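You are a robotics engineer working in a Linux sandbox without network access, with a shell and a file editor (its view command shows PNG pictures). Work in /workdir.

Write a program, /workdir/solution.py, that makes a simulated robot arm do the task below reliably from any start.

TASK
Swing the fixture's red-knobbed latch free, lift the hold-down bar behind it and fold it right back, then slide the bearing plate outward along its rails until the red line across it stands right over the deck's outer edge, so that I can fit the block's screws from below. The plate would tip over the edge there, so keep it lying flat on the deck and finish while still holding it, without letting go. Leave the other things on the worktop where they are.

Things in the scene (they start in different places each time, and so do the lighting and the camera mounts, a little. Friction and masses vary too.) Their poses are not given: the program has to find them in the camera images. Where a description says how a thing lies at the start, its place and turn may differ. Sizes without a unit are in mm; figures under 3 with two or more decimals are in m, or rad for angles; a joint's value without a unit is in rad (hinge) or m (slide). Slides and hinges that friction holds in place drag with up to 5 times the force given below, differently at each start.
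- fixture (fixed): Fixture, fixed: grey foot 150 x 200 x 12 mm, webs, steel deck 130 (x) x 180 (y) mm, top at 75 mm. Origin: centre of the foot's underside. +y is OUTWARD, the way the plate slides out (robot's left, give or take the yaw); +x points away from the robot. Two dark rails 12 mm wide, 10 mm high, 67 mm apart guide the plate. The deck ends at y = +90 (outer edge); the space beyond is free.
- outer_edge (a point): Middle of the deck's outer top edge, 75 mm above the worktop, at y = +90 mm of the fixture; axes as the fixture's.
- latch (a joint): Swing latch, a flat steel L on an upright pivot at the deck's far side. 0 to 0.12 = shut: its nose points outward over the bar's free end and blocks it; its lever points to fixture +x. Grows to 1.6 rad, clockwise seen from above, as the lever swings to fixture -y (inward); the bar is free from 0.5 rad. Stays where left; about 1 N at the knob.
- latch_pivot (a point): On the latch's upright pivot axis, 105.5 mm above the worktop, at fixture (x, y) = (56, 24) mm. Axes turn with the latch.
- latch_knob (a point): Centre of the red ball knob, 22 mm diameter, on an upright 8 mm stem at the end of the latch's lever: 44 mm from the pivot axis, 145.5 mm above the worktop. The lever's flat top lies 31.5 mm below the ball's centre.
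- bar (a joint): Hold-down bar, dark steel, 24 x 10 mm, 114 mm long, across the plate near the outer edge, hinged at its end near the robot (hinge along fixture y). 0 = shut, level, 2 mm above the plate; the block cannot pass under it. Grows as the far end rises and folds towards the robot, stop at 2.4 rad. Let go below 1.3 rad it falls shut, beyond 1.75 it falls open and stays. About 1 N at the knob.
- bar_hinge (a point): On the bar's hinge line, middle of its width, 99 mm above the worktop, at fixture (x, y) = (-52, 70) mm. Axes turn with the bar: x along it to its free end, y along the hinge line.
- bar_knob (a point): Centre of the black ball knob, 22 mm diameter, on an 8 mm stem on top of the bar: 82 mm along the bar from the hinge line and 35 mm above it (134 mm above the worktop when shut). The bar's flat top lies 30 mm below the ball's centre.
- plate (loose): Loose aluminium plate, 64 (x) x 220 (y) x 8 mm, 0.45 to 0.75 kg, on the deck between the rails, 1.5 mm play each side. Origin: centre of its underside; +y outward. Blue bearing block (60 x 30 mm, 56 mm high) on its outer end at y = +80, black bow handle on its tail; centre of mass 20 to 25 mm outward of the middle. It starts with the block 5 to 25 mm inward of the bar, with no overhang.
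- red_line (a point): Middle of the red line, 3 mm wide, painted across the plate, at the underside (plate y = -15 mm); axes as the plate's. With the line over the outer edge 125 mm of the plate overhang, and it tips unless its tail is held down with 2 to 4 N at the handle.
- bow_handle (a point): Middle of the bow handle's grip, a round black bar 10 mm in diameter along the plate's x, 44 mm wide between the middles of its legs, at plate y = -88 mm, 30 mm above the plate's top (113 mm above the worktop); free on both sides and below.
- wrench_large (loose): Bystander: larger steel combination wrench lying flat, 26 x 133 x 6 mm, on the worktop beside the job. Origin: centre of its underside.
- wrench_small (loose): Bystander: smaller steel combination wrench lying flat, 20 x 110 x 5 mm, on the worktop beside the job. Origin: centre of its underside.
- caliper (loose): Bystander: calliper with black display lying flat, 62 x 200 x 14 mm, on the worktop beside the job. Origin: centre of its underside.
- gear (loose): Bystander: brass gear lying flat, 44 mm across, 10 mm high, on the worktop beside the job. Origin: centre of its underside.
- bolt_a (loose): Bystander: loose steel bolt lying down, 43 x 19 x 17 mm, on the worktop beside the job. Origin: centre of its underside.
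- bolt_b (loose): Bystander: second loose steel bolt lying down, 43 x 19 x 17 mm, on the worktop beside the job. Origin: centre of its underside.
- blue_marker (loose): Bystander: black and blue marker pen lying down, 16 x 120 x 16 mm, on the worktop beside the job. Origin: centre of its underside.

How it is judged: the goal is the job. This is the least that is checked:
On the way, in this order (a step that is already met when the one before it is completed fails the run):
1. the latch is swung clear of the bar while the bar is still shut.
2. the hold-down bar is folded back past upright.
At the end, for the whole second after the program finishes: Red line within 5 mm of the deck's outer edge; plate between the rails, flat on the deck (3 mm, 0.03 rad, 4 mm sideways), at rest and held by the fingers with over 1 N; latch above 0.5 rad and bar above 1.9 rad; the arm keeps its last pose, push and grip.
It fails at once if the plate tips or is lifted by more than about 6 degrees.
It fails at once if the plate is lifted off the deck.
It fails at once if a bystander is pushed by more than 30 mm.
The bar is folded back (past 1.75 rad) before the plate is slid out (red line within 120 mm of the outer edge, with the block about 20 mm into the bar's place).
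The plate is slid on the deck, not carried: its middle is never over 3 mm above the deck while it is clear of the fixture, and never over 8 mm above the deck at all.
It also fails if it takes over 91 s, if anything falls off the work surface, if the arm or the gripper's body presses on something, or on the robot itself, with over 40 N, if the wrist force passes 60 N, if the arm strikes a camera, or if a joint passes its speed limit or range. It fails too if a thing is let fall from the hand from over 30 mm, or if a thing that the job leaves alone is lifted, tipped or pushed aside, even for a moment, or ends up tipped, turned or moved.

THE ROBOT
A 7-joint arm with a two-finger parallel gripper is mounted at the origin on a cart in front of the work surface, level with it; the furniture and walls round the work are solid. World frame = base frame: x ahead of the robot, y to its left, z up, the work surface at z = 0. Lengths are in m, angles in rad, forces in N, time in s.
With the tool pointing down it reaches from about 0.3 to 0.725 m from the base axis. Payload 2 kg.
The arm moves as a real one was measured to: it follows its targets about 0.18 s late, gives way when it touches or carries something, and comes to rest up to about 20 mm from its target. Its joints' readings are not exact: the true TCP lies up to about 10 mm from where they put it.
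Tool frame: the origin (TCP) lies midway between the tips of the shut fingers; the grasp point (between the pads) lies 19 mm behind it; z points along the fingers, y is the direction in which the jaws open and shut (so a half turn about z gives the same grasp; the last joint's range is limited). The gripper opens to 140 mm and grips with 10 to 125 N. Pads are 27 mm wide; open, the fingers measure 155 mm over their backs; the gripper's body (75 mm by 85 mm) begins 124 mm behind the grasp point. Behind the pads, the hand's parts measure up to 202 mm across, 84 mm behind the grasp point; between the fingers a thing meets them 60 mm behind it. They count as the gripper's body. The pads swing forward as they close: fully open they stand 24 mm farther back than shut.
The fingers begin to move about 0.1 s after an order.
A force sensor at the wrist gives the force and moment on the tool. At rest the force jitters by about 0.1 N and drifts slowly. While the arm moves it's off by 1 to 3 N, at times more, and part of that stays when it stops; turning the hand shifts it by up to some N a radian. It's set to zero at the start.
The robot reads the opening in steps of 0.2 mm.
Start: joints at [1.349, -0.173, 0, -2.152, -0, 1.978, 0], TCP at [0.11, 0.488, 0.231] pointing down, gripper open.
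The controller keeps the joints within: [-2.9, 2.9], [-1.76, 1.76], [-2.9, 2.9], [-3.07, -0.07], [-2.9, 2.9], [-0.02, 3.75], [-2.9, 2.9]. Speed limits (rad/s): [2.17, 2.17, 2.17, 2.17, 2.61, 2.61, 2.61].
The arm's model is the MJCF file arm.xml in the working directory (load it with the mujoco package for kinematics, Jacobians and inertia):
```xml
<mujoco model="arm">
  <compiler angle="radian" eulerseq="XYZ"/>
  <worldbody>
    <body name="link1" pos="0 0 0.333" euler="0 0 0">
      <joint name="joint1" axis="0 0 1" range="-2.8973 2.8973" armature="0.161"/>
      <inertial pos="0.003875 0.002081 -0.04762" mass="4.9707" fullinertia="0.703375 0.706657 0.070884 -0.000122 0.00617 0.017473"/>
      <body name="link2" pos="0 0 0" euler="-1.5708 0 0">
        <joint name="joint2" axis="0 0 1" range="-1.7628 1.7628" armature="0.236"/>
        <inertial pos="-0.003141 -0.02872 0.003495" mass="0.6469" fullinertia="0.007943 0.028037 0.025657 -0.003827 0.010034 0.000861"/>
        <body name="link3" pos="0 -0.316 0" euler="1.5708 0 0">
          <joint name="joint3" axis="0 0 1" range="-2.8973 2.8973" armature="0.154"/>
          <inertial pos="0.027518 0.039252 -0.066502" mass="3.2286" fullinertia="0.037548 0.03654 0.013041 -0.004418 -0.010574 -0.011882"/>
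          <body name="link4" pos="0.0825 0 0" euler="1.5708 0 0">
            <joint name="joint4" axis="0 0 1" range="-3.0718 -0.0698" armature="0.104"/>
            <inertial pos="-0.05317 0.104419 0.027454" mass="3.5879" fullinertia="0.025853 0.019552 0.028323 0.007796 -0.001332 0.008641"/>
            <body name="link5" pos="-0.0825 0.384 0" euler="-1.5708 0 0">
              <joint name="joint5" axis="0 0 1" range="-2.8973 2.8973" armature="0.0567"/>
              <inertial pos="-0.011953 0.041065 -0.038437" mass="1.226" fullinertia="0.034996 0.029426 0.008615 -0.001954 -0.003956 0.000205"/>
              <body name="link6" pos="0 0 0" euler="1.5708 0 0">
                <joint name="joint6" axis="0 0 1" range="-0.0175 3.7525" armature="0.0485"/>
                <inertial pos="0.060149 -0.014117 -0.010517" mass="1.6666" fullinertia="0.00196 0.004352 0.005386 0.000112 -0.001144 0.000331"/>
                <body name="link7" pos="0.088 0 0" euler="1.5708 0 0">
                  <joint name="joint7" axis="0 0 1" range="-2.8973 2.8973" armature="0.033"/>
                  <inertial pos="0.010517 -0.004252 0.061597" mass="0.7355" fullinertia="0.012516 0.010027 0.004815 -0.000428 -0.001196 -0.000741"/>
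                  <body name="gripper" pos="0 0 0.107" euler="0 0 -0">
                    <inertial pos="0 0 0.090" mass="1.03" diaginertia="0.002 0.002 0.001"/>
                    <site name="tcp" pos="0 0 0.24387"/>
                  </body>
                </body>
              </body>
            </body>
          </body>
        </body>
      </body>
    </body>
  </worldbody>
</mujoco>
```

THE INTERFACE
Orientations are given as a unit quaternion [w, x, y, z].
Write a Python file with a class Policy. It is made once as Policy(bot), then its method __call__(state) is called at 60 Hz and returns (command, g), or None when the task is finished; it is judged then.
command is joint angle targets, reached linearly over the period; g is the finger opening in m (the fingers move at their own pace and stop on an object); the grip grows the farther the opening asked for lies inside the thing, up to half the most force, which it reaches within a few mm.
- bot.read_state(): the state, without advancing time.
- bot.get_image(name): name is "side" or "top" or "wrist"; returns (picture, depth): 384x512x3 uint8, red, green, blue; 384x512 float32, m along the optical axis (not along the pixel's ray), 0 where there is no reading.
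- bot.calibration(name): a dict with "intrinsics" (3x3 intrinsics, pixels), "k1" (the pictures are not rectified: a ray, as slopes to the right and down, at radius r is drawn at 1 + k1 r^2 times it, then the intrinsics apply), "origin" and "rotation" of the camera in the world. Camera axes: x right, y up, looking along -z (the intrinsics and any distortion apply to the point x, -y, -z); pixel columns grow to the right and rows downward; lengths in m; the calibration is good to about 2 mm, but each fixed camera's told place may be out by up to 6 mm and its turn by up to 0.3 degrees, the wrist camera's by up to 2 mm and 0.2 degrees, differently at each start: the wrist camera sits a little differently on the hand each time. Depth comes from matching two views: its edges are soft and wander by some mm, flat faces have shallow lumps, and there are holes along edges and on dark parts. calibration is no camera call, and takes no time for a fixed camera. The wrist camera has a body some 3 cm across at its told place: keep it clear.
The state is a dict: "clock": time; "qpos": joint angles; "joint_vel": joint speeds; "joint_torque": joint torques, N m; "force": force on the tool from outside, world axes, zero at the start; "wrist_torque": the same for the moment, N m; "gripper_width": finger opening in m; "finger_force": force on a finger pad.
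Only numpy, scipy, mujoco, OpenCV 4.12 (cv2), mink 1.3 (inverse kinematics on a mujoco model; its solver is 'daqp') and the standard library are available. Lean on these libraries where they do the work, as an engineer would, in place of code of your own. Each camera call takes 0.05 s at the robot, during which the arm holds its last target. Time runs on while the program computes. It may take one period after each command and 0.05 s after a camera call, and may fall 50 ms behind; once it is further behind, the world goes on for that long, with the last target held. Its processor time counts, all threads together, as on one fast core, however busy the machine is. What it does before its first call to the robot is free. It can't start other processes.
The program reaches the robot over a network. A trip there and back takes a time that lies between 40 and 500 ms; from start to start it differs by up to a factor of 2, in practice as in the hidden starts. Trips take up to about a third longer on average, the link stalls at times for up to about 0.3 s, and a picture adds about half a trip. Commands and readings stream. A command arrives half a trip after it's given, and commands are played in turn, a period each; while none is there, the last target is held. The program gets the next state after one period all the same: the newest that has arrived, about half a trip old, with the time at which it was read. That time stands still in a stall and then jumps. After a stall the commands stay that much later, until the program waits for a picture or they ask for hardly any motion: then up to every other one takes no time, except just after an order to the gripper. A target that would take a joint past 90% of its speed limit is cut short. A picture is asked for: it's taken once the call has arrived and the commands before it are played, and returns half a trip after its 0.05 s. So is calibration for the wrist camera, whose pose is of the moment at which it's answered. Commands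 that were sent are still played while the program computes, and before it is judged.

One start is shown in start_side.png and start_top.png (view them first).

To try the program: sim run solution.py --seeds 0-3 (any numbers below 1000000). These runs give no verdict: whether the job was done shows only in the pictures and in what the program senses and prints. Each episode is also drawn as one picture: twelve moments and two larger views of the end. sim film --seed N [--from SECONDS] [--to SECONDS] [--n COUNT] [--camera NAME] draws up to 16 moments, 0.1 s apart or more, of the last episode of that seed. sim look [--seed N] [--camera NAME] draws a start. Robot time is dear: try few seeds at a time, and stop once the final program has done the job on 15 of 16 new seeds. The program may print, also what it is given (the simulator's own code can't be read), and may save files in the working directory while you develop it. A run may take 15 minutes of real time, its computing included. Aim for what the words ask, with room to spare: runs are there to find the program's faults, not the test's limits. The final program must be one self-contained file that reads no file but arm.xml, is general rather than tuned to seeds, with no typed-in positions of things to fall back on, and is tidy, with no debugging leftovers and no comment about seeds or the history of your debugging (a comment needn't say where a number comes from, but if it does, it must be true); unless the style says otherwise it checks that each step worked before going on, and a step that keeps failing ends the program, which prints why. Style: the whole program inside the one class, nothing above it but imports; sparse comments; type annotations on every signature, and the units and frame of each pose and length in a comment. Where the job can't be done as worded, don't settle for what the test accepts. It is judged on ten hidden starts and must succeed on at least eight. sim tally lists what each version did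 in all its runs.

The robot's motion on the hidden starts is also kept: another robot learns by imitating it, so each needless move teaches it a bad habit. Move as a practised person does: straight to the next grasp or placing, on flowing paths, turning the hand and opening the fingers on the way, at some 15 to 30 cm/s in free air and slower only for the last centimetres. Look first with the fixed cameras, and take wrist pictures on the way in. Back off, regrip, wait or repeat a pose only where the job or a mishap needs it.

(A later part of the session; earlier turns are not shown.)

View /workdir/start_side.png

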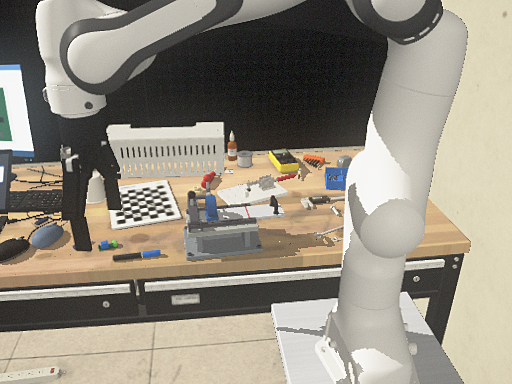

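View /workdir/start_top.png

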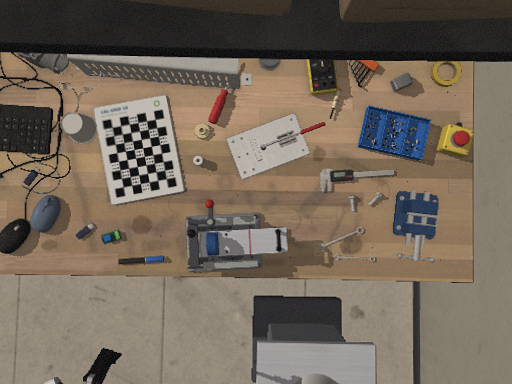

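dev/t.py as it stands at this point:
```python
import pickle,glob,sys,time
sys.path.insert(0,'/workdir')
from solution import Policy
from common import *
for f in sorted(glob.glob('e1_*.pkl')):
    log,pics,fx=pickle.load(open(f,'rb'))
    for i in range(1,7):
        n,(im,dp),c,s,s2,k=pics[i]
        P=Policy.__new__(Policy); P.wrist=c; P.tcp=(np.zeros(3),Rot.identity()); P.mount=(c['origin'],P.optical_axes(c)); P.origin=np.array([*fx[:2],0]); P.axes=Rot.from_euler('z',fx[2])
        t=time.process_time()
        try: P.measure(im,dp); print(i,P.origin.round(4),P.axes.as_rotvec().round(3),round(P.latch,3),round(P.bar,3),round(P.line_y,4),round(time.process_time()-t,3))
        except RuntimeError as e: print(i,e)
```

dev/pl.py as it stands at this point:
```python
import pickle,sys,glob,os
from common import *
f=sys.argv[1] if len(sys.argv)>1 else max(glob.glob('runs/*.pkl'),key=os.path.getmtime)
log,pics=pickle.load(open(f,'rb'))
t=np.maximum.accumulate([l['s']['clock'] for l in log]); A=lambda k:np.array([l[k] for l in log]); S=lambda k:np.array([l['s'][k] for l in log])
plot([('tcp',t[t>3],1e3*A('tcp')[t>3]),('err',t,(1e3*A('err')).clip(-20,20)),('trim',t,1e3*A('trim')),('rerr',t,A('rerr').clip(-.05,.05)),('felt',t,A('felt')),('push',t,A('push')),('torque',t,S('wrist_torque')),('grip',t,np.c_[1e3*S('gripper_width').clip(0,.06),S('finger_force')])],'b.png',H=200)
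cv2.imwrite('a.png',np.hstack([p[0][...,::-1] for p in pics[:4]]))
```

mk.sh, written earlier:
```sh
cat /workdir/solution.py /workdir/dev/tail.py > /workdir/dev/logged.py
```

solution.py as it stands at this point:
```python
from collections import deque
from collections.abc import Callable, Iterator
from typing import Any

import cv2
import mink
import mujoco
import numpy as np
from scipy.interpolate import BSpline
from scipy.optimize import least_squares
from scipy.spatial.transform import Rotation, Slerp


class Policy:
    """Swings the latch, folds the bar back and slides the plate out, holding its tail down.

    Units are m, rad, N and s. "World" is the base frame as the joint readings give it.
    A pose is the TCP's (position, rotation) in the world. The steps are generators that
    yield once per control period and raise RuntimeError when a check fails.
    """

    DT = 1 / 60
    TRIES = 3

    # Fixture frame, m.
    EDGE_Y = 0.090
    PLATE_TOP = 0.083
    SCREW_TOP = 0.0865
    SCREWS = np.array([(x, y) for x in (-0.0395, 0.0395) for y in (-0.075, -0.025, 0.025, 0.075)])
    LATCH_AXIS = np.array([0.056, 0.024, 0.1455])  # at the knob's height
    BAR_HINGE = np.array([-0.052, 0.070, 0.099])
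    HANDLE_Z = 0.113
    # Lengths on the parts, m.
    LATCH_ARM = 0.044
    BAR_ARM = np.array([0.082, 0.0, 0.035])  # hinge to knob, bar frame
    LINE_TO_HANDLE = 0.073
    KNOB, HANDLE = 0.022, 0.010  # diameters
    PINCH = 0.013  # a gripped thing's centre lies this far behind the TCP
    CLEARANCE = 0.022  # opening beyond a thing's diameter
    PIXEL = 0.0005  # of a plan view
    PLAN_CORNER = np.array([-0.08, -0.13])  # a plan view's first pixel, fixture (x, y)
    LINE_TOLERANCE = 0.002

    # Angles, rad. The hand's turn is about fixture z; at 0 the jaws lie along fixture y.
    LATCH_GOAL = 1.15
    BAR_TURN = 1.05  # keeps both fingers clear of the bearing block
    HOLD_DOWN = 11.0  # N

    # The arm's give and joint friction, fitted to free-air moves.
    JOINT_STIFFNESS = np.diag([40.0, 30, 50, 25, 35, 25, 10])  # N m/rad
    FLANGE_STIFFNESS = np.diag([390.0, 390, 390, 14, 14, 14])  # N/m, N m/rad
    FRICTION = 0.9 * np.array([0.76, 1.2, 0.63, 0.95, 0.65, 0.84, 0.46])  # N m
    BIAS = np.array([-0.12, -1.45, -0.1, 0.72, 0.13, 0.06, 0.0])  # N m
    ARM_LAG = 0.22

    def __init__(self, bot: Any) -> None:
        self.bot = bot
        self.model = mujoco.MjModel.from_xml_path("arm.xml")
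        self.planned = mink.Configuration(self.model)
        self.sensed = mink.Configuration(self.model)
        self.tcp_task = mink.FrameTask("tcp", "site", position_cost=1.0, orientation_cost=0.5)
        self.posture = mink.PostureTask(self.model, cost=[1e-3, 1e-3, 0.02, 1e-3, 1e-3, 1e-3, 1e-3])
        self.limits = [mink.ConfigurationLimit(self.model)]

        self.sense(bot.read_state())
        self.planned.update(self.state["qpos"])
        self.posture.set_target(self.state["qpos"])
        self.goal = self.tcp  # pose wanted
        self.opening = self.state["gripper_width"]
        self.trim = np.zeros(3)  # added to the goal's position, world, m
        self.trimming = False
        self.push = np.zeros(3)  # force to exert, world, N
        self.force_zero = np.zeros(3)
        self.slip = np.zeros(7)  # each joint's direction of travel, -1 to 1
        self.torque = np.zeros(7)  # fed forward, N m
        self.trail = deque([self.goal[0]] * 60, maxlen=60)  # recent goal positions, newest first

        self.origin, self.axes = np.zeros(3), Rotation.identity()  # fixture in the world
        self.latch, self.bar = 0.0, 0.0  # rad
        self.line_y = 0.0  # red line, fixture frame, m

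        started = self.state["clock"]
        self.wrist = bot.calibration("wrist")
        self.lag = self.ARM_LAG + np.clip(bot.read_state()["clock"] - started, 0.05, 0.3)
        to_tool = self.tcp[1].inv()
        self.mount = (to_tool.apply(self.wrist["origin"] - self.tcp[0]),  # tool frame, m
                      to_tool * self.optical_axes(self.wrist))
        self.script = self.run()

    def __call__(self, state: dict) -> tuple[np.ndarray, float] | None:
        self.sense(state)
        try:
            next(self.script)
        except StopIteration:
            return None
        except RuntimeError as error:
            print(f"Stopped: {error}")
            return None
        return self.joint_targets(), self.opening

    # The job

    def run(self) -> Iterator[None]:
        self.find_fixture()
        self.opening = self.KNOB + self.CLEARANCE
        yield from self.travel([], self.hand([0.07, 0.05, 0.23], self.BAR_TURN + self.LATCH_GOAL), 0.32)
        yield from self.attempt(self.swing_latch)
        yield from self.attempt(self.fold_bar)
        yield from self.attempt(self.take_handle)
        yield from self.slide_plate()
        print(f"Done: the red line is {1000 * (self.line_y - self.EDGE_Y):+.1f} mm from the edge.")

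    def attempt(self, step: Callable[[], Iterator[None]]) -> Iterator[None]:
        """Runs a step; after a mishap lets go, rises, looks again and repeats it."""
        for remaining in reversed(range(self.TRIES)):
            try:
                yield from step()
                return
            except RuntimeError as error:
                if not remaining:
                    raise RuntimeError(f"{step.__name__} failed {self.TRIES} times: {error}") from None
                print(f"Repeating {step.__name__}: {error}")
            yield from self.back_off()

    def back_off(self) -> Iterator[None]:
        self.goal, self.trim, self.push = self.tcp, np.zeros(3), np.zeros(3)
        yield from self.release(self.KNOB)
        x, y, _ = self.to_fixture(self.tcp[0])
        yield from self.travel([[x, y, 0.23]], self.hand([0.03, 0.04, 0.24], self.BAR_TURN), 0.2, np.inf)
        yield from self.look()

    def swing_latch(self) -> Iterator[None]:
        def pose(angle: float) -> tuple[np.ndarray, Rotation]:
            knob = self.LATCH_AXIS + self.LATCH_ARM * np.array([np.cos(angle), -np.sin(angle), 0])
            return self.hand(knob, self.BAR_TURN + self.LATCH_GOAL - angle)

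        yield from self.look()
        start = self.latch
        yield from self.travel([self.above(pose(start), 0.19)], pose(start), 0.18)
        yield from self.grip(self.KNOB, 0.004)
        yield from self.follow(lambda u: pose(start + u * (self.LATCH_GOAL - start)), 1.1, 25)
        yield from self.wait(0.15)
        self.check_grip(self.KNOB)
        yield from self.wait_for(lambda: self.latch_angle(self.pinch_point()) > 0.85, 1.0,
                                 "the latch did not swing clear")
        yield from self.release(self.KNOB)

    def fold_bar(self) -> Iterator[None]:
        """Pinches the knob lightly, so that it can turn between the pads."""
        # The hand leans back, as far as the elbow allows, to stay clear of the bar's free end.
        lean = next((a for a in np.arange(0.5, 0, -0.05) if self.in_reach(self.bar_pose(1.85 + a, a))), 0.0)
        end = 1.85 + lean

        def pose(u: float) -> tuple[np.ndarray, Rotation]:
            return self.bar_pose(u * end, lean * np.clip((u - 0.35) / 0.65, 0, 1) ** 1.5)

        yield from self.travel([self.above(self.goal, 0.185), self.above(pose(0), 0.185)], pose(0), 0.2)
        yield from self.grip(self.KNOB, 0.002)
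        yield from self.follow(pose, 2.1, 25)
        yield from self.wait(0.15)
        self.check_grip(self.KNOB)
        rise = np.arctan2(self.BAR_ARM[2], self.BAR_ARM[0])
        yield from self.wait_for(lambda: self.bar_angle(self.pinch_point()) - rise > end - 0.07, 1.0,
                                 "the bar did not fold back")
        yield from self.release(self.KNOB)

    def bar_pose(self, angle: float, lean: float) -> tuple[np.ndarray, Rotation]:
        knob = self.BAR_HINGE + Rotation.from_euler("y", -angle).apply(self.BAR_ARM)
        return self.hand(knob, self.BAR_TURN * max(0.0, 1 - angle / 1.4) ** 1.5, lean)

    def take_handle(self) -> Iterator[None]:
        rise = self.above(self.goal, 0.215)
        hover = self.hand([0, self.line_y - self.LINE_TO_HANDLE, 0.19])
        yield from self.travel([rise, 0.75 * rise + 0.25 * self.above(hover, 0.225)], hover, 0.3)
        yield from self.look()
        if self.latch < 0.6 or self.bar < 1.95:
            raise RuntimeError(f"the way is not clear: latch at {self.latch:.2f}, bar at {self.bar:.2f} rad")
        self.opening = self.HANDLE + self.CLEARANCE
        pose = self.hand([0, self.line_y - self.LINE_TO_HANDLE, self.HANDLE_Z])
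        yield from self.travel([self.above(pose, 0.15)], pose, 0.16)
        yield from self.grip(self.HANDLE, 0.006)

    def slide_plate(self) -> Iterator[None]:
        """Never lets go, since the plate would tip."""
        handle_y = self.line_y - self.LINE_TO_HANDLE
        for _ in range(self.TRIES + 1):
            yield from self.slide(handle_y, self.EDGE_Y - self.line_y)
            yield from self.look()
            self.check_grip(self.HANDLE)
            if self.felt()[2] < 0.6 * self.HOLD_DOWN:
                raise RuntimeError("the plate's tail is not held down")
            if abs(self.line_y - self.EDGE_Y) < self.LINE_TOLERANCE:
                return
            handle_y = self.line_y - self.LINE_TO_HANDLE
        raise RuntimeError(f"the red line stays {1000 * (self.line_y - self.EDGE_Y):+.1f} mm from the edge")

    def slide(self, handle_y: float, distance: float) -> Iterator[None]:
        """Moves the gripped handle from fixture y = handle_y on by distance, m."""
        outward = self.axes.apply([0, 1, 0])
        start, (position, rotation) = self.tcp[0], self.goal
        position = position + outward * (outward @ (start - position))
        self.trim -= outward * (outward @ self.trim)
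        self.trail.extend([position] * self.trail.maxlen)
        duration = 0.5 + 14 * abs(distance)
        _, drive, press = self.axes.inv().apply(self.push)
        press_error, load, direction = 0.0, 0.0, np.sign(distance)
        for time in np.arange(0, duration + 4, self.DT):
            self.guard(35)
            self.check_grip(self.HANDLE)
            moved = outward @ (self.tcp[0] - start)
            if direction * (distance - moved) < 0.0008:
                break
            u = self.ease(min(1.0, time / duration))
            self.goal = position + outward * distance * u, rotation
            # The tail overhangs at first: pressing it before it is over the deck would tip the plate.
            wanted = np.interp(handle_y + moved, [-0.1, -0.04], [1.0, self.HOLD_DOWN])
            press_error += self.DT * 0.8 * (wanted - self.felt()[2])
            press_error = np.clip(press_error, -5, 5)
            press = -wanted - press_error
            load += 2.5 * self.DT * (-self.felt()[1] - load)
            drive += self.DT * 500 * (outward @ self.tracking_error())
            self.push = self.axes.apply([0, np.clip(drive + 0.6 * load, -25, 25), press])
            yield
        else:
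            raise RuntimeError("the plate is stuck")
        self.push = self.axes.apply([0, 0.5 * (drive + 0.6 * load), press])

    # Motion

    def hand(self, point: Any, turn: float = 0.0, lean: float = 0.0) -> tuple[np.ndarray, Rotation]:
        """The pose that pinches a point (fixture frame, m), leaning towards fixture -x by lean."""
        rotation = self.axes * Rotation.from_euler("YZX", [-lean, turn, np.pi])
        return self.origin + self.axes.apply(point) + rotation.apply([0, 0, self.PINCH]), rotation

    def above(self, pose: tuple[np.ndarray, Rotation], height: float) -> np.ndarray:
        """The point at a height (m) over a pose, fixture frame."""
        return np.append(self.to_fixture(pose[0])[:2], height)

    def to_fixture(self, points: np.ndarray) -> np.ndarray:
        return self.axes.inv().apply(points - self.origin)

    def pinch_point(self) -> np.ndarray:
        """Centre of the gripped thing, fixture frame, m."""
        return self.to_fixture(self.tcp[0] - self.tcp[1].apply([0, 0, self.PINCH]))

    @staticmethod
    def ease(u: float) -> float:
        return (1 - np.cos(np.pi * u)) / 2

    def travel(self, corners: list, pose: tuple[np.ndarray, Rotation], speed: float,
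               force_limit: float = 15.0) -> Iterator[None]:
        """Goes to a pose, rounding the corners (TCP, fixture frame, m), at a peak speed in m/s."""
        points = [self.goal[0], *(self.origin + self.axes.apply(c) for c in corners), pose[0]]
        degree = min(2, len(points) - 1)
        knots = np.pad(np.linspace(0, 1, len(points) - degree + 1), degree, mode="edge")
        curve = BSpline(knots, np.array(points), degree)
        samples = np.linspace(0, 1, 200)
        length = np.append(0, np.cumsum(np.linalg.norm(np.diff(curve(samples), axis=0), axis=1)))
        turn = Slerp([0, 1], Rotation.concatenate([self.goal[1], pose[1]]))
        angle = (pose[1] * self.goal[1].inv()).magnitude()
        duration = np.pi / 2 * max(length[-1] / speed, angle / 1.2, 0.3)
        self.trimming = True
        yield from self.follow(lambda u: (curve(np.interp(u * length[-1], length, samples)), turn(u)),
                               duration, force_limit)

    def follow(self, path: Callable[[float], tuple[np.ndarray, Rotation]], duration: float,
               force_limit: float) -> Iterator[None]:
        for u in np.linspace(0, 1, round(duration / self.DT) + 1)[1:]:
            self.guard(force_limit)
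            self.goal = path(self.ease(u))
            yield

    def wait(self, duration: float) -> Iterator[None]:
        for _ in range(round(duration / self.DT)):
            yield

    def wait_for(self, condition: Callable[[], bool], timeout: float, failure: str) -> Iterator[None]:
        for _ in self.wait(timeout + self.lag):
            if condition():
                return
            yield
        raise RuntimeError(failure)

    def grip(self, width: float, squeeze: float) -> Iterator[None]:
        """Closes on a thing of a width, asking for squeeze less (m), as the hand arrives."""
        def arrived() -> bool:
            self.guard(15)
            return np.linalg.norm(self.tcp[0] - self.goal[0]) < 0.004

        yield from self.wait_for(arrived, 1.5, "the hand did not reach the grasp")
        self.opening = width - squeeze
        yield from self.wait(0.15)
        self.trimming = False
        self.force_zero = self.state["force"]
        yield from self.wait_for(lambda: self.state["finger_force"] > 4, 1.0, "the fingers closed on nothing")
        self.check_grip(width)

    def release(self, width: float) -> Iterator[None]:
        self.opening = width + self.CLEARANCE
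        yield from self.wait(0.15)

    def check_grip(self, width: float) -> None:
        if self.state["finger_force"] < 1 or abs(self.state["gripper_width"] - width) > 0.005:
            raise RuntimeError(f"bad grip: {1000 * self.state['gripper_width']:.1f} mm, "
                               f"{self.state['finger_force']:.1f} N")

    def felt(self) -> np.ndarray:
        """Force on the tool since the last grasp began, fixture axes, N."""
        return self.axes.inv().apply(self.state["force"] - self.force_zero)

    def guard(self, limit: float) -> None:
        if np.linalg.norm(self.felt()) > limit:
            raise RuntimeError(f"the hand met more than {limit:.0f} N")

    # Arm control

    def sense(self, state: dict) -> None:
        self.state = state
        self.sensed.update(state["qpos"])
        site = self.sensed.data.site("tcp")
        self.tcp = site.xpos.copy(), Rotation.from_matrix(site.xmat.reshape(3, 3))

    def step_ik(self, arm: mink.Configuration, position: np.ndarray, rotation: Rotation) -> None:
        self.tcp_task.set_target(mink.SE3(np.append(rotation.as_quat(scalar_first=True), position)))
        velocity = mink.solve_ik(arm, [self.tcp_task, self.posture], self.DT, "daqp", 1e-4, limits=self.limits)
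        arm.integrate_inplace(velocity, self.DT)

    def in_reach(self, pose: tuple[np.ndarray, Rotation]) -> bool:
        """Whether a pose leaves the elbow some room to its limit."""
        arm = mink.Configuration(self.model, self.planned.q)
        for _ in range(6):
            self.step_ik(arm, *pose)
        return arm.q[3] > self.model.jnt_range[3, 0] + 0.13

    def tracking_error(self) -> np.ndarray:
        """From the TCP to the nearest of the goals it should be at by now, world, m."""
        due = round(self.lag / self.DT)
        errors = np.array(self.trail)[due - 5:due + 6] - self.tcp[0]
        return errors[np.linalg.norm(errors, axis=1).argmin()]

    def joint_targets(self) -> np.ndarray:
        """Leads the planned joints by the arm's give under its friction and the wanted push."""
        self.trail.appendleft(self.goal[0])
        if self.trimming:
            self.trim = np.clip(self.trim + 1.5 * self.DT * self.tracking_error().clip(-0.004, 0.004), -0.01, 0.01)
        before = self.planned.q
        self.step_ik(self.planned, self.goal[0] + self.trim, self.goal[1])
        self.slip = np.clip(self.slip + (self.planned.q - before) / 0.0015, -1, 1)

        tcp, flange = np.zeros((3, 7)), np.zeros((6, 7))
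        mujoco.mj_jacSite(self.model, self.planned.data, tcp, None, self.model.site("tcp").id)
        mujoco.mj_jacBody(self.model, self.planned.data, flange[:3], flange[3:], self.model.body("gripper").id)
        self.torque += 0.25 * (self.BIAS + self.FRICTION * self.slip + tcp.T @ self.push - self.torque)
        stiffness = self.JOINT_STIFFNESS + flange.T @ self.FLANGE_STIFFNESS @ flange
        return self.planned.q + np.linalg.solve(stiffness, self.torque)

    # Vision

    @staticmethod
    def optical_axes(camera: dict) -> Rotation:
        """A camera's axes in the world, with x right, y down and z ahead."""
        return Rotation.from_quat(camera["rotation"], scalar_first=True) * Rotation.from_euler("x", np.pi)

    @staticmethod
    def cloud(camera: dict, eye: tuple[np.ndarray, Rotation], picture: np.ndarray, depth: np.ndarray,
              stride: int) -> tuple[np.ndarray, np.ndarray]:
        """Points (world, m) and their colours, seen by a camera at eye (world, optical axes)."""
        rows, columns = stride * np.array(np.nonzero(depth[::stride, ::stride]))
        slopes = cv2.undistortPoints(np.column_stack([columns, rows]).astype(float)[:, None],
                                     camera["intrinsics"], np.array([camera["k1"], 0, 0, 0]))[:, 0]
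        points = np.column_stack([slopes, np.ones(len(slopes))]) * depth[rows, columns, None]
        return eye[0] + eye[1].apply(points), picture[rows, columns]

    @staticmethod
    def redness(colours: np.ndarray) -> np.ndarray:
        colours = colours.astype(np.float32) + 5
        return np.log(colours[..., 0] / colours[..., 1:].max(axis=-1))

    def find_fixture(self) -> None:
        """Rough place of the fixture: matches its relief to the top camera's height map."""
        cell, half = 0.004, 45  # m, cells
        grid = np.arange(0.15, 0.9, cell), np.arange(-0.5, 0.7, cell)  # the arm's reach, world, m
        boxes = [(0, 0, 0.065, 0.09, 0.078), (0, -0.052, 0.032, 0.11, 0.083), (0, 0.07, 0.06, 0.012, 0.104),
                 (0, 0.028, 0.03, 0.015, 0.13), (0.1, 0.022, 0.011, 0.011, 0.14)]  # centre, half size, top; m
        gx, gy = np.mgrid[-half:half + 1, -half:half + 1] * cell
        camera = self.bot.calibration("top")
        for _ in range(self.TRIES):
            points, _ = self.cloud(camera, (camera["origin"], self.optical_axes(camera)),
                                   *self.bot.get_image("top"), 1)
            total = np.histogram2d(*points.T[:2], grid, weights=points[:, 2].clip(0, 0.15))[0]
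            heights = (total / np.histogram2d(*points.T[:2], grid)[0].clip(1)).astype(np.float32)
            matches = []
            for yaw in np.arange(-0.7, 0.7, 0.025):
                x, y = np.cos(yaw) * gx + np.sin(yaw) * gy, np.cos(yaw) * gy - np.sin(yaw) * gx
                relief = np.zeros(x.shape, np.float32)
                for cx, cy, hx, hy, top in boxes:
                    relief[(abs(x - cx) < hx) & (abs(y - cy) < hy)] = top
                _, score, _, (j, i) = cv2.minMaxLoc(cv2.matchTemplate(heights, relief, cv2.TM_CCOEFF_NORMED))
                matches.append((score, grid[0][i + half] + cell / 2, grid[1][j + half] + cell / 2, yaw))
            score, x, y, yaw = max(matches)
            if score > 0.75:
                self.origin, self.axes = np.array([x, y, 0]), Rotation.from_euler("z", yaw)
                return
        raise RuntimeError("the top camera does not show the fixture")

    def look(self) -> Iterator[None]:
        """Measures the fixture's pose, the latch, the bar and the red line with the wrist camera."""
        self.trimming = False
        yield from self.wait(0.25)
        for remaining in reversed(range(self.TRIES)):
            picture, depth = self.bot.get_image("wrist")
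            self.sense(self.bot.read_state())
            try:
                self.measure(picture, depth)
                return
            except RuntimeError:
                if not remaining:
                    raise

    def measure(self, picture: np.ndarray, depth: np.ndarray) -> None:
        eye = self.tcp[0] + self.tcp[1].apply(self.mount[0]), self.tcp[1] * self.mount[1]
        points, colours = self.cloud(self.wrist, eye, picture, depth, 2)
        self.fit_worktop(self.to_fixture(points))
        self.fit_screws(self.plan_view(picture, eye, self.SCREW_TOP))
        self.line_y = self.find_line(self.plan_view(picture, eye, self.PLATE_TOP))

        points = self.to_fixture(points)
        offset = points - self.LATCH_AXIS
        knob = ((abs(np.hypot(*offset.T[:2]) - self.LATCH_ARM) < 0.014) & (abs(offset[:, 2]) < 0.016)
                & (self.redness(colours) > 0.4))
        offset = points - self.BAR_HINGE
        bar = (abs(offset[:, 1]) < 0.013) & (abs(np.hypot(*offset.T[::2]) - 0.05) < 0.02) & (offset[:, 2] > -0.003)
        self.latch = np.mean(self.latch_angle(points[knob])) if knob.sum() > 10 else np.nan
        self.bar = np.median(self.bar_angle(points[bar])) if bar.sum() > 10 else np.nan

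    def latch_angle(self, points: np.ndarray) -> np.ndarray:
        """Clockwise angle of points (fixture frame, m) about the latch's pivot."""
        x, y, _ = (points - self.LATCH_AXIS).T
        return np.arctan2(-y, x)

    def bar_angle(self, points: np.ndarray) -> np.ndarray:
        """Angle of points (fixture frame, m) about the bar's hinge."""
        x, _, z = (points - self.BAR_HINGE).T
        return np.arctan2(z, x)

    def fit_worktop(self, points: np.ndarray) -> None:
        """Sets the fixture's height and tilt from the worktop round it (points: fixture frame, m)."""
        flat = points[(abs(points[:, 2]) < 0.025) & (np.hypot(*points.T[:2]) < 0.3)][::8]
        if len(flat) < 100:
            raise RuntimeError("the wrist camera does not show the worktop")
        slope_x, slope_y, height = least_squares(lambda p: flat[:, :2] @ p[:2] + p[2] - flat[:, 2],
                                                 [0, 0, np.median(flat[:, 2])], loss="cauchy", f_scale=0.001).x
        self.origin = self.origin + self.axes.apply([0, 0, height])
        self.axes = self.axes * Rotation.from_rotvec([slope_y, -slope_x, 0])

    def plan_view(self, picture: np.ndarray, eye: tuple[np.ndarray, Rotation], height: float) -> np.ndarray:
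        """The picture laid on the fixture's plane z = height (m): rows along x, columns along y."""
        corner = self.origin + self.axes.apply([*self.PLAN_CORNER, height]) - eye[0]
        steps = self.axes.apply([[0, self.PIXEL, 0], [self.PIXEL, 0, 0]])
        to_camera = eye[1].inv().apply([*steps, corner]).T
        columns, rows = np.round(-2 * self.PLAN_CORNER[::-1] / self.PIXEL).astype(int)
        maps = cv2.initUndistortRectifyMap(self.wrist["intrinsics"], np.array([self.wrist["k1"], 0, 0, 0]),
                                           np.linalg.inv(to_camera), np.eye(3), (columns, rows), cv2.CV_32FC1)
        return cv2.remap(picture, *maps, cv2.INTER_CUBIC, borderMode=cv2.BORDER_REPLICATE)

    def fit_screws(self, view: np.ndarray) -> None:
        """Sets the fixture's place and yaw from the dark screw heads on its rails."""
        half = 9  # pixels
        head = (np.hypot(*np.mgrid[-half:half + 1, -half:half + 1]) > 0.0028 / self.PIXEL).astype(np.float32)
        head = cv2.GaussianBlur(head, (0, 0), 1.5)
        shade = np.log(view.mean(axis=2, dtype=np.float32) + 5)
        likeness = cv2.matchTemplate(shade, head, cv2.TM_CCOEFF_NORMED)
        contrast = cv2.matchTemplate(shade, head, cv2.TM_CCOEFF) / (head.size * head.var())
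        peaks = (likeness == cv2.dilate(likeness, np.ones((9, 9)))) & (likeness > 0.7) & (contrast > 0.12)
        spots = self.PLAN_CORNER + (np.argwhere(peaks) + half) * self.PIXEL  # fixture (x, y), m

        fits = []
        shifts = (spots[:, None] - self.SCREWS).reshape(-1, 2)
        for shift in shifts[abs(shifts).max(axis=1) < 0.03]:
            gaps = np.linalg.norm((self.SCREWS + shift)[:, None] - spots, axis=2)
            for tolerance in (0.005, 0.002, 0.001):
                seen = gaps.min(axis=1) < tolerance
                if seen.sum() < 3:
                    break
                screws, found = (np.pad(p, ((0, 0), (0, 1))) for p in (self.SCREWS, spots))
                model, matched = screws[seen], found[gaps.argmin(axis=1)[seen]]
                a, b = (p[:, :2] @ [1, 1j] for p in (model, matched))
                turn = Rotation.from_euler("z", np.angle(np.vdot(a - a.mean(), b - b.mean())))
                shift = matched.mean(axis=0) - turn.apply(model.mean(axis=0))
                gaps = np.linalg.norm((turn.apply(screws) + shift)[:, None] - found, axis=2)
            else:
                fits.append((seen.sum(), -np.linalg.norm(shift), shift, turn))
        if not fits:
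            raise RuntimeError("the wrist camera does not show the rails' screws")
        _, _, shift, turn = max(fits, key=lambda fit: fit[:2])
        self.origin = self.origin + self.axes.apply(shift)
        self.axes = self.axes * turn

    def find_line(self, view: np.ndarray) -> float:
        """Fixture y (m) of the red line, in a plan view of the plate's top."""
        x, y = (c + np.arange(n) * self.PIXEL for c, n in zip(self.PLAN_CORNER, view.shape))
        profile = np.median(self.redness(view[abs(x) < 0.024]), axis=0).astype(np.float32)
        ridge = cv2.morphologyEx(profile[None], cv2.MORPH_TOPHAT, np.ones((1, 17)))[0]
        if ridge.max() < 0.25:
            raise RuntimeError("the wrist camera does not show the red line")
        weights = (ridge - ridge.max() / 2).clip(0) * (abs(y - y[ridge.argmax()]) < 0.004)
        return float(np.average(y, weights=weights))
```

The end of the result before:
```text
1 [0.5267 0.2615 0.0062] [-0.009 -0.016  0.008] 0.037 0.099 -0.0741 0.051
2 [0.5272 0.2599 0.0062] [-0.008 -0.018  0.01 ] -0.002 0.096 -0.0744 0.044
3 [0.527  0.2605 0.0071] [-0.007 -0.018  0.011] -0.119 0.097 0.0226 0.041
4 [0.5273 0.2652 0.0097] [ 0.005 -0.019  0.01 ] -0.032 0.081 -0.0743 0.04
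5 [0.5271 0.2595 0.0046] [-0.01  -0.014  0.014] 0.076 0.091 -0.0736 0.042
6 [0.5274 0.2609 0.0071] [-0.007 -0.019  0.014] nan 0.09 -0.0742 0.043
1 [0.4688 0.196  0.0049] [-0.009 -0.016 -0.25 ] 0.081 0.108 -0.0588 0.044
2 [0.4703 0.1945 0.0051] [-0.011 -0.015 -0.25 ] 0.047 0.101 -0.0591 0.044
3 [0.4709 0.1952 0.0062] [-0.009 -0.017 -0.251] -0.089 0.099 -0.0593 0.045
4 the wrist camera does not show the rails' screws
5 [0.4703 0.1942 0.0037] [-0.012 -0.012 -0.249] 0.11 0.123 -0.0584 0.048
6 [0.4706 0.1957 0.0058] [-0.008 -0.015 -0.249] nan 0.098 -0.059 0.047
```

```bash
cd /workdir; python - <<'E'
s=open('solution.py').read()
def rep(a,b):
    global s
    assert s.count(a)==1,a
    s=s.replace(a,b)
a=s.index("        yield from self.attempt(self.swing_latch)"); b=s.index("    def back_off")
s=s[:a]+'''        yield from self.look()
        for remaining in reversed(range(self.TRIES)):
            try:
                if not self.latch > self.LATCH_FREE:
                    yield from self.swing_latch()
                if not self.bar > self.BAR_OPEN:
                    yield from self.fold_bar()
                yield from self.take_handle()
                break
            except RuntimeError as error:
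                if not remaining:
                    raise RuntimeError(f"after {self.TRIES} tries, {error}") from None
                print(f"Trying again: {error}")
            yield from self.back_off()
        yield from self.slide_plate()
        print(f"Done: the red line is {1000 * (self.line_y - self.EDGE_Y):+.1f} mm from the edge.")

'''+s[b:]
rep("    LATCH_GOAL = 1.15\n","    LATCH_GOAL = 1.15\n    LATCH_FREE = 0.7\n    BAR_OPEN = 1.8\n")
rep("self.latch, self.bar = 0.0, 0.0  # rad","self.latch, self.bar = np.nan, np.nan  # rad, as last seen or felt")
rep('''        yield from self.look()
        start = self.latch
''','''        start = self.latch
        if np.isnan(start):
            raise RuntimeError("the wrist camera does not show the latch's knob")
''')
rep('''                                 "the latch did not swing clear")
''','''                                 "the latch did not swing clear")
        self.latch = self.latch_angle(self.pinch_point())
''')
rep('''                                 "the bar did not fold back")
''','''                                 "the bar did not fold back")
        self.bar = end
''')
rep("if self.latch < 0.6 or self.bar < 1.95:","if self.latch < self.LATCH_FREE or self.bar < self.BAR_OPEN:")
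rep('''        self.latch = np.mean(self.latch_angle(points[knob])) if knob.sum() > 10 else np.nan
        self.bar = np.median(self.bar_angle(points[bar])) if bar.sum() > 10 else np.nan
''','''        if knob.sum() > 20:
            surface = points[knob].mean(axis=0)
            ray = surface - self.to_fixture(eye[0])
            self.latch = self.latch_angle(surface + self.KNOB / 3 * ray / np.linalg.norm(ray))
        if bar.sum() > 20:
            self.bar = np.median(self.bar_angle(points[bar]))
''')
rep("axis=0).astype(np.float32)\n        ridge","axis=0).clip(0)\n        ridge")
open('solution.py','w').write(s)
E
cd dev; sed -i 's/P.wrist=c;/P.wrist=c; P.latch=P.bar=np.nan;/' t.py; python t.py; sh mk.sh; cd ..; sim run dev/logged.py --seeds 0; cd dev; python pl.py
```

```text
1 [0.5267 0.2615 0.0062] [-0.009 -0.016  0.008] 0.007 0.099 -0.0741 0.075
2 [0.5272 0.2599 0.0062] [-0.008 -0.018  0.01 ] 0.013 0.096 -0.0744 0.066
3 [0.527  0.2605 0.0071] [-0.007 -0.018  0.011] -0.072 0.097 -0.0745 0.062
4 [0.5273 0.2652 0.0097] [ 0.005 -0.019  0.01 ] -0.001 0.081 -0.0743 0.06
5 [0.5271 0.2595 0.0046] [-0.01  -0.014  0.014] 0.0 0.091 -0.0736 0.063
6 [0.5274 0.2609 0.0071] [-0.007 -0.019  0.014] nan 0.09 -0.0742 0.069
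1 [0.4688 0.196  0.0049] [-0.009 -0.016 -0.25 ] 0.047 0.108 -0.0588 0.062
2 [0.4703 0.1945 0.0051] [-0.011 -0.015 -0.25 ] 0.059 0.101 -0.0591 0.063
3 [0.4709 0.1952 0.0062] [-0.009 -0.017 -0.251] -0.043 0.099 -0.0593 0.064
4 the wrist camera does not show the rails' screws
5 [0.4703 0.1942 0.0037] [-0.012 -0.012 -0.249] 0.031 0.123 -0.0584 0.063
6 [0.4706 0.1957 0.0058] [-0.008 -0.015 -0.249] nan 0.098 -0.059 0.062
seed 0: ran (18.69 s, 0.16 s of it while the program computed)
  peaks (forces smoothed over 0.04 s; joint_speed as a share of its limit): {'wrist_N': 17.52, 'joint_speed': 0.57}
  printed:
    lag 0.27
    fixture [0.468 0.206 0.   ] -0.275
    look t=3.3 shift [ 2.3 -9.   5.7] rot [-0.005 -0.016  0.024] latch 0.07 bar 0.12 line -59.0
    look t=12.5 shift [ 2.4 -0.7 -2.6] rot [-0.006  0.005  0.005] latch 1.12 bar 2.23 line -58.4
    look t=17.3 shift [-0.5  2.5  2.5] rot [ 0.006 -0.003 -0.   ] latch 1.12 bar 2.17 line 90.5
    Done: the red line is +0.5 mm from the edge.
seed 0 drawn, picture: /workdir/pics/film_7_0.png
1 run
```

View /workdir/dev/b.png

View /workdir/dev/a.png

View /workdir/pics/film_7_0.png

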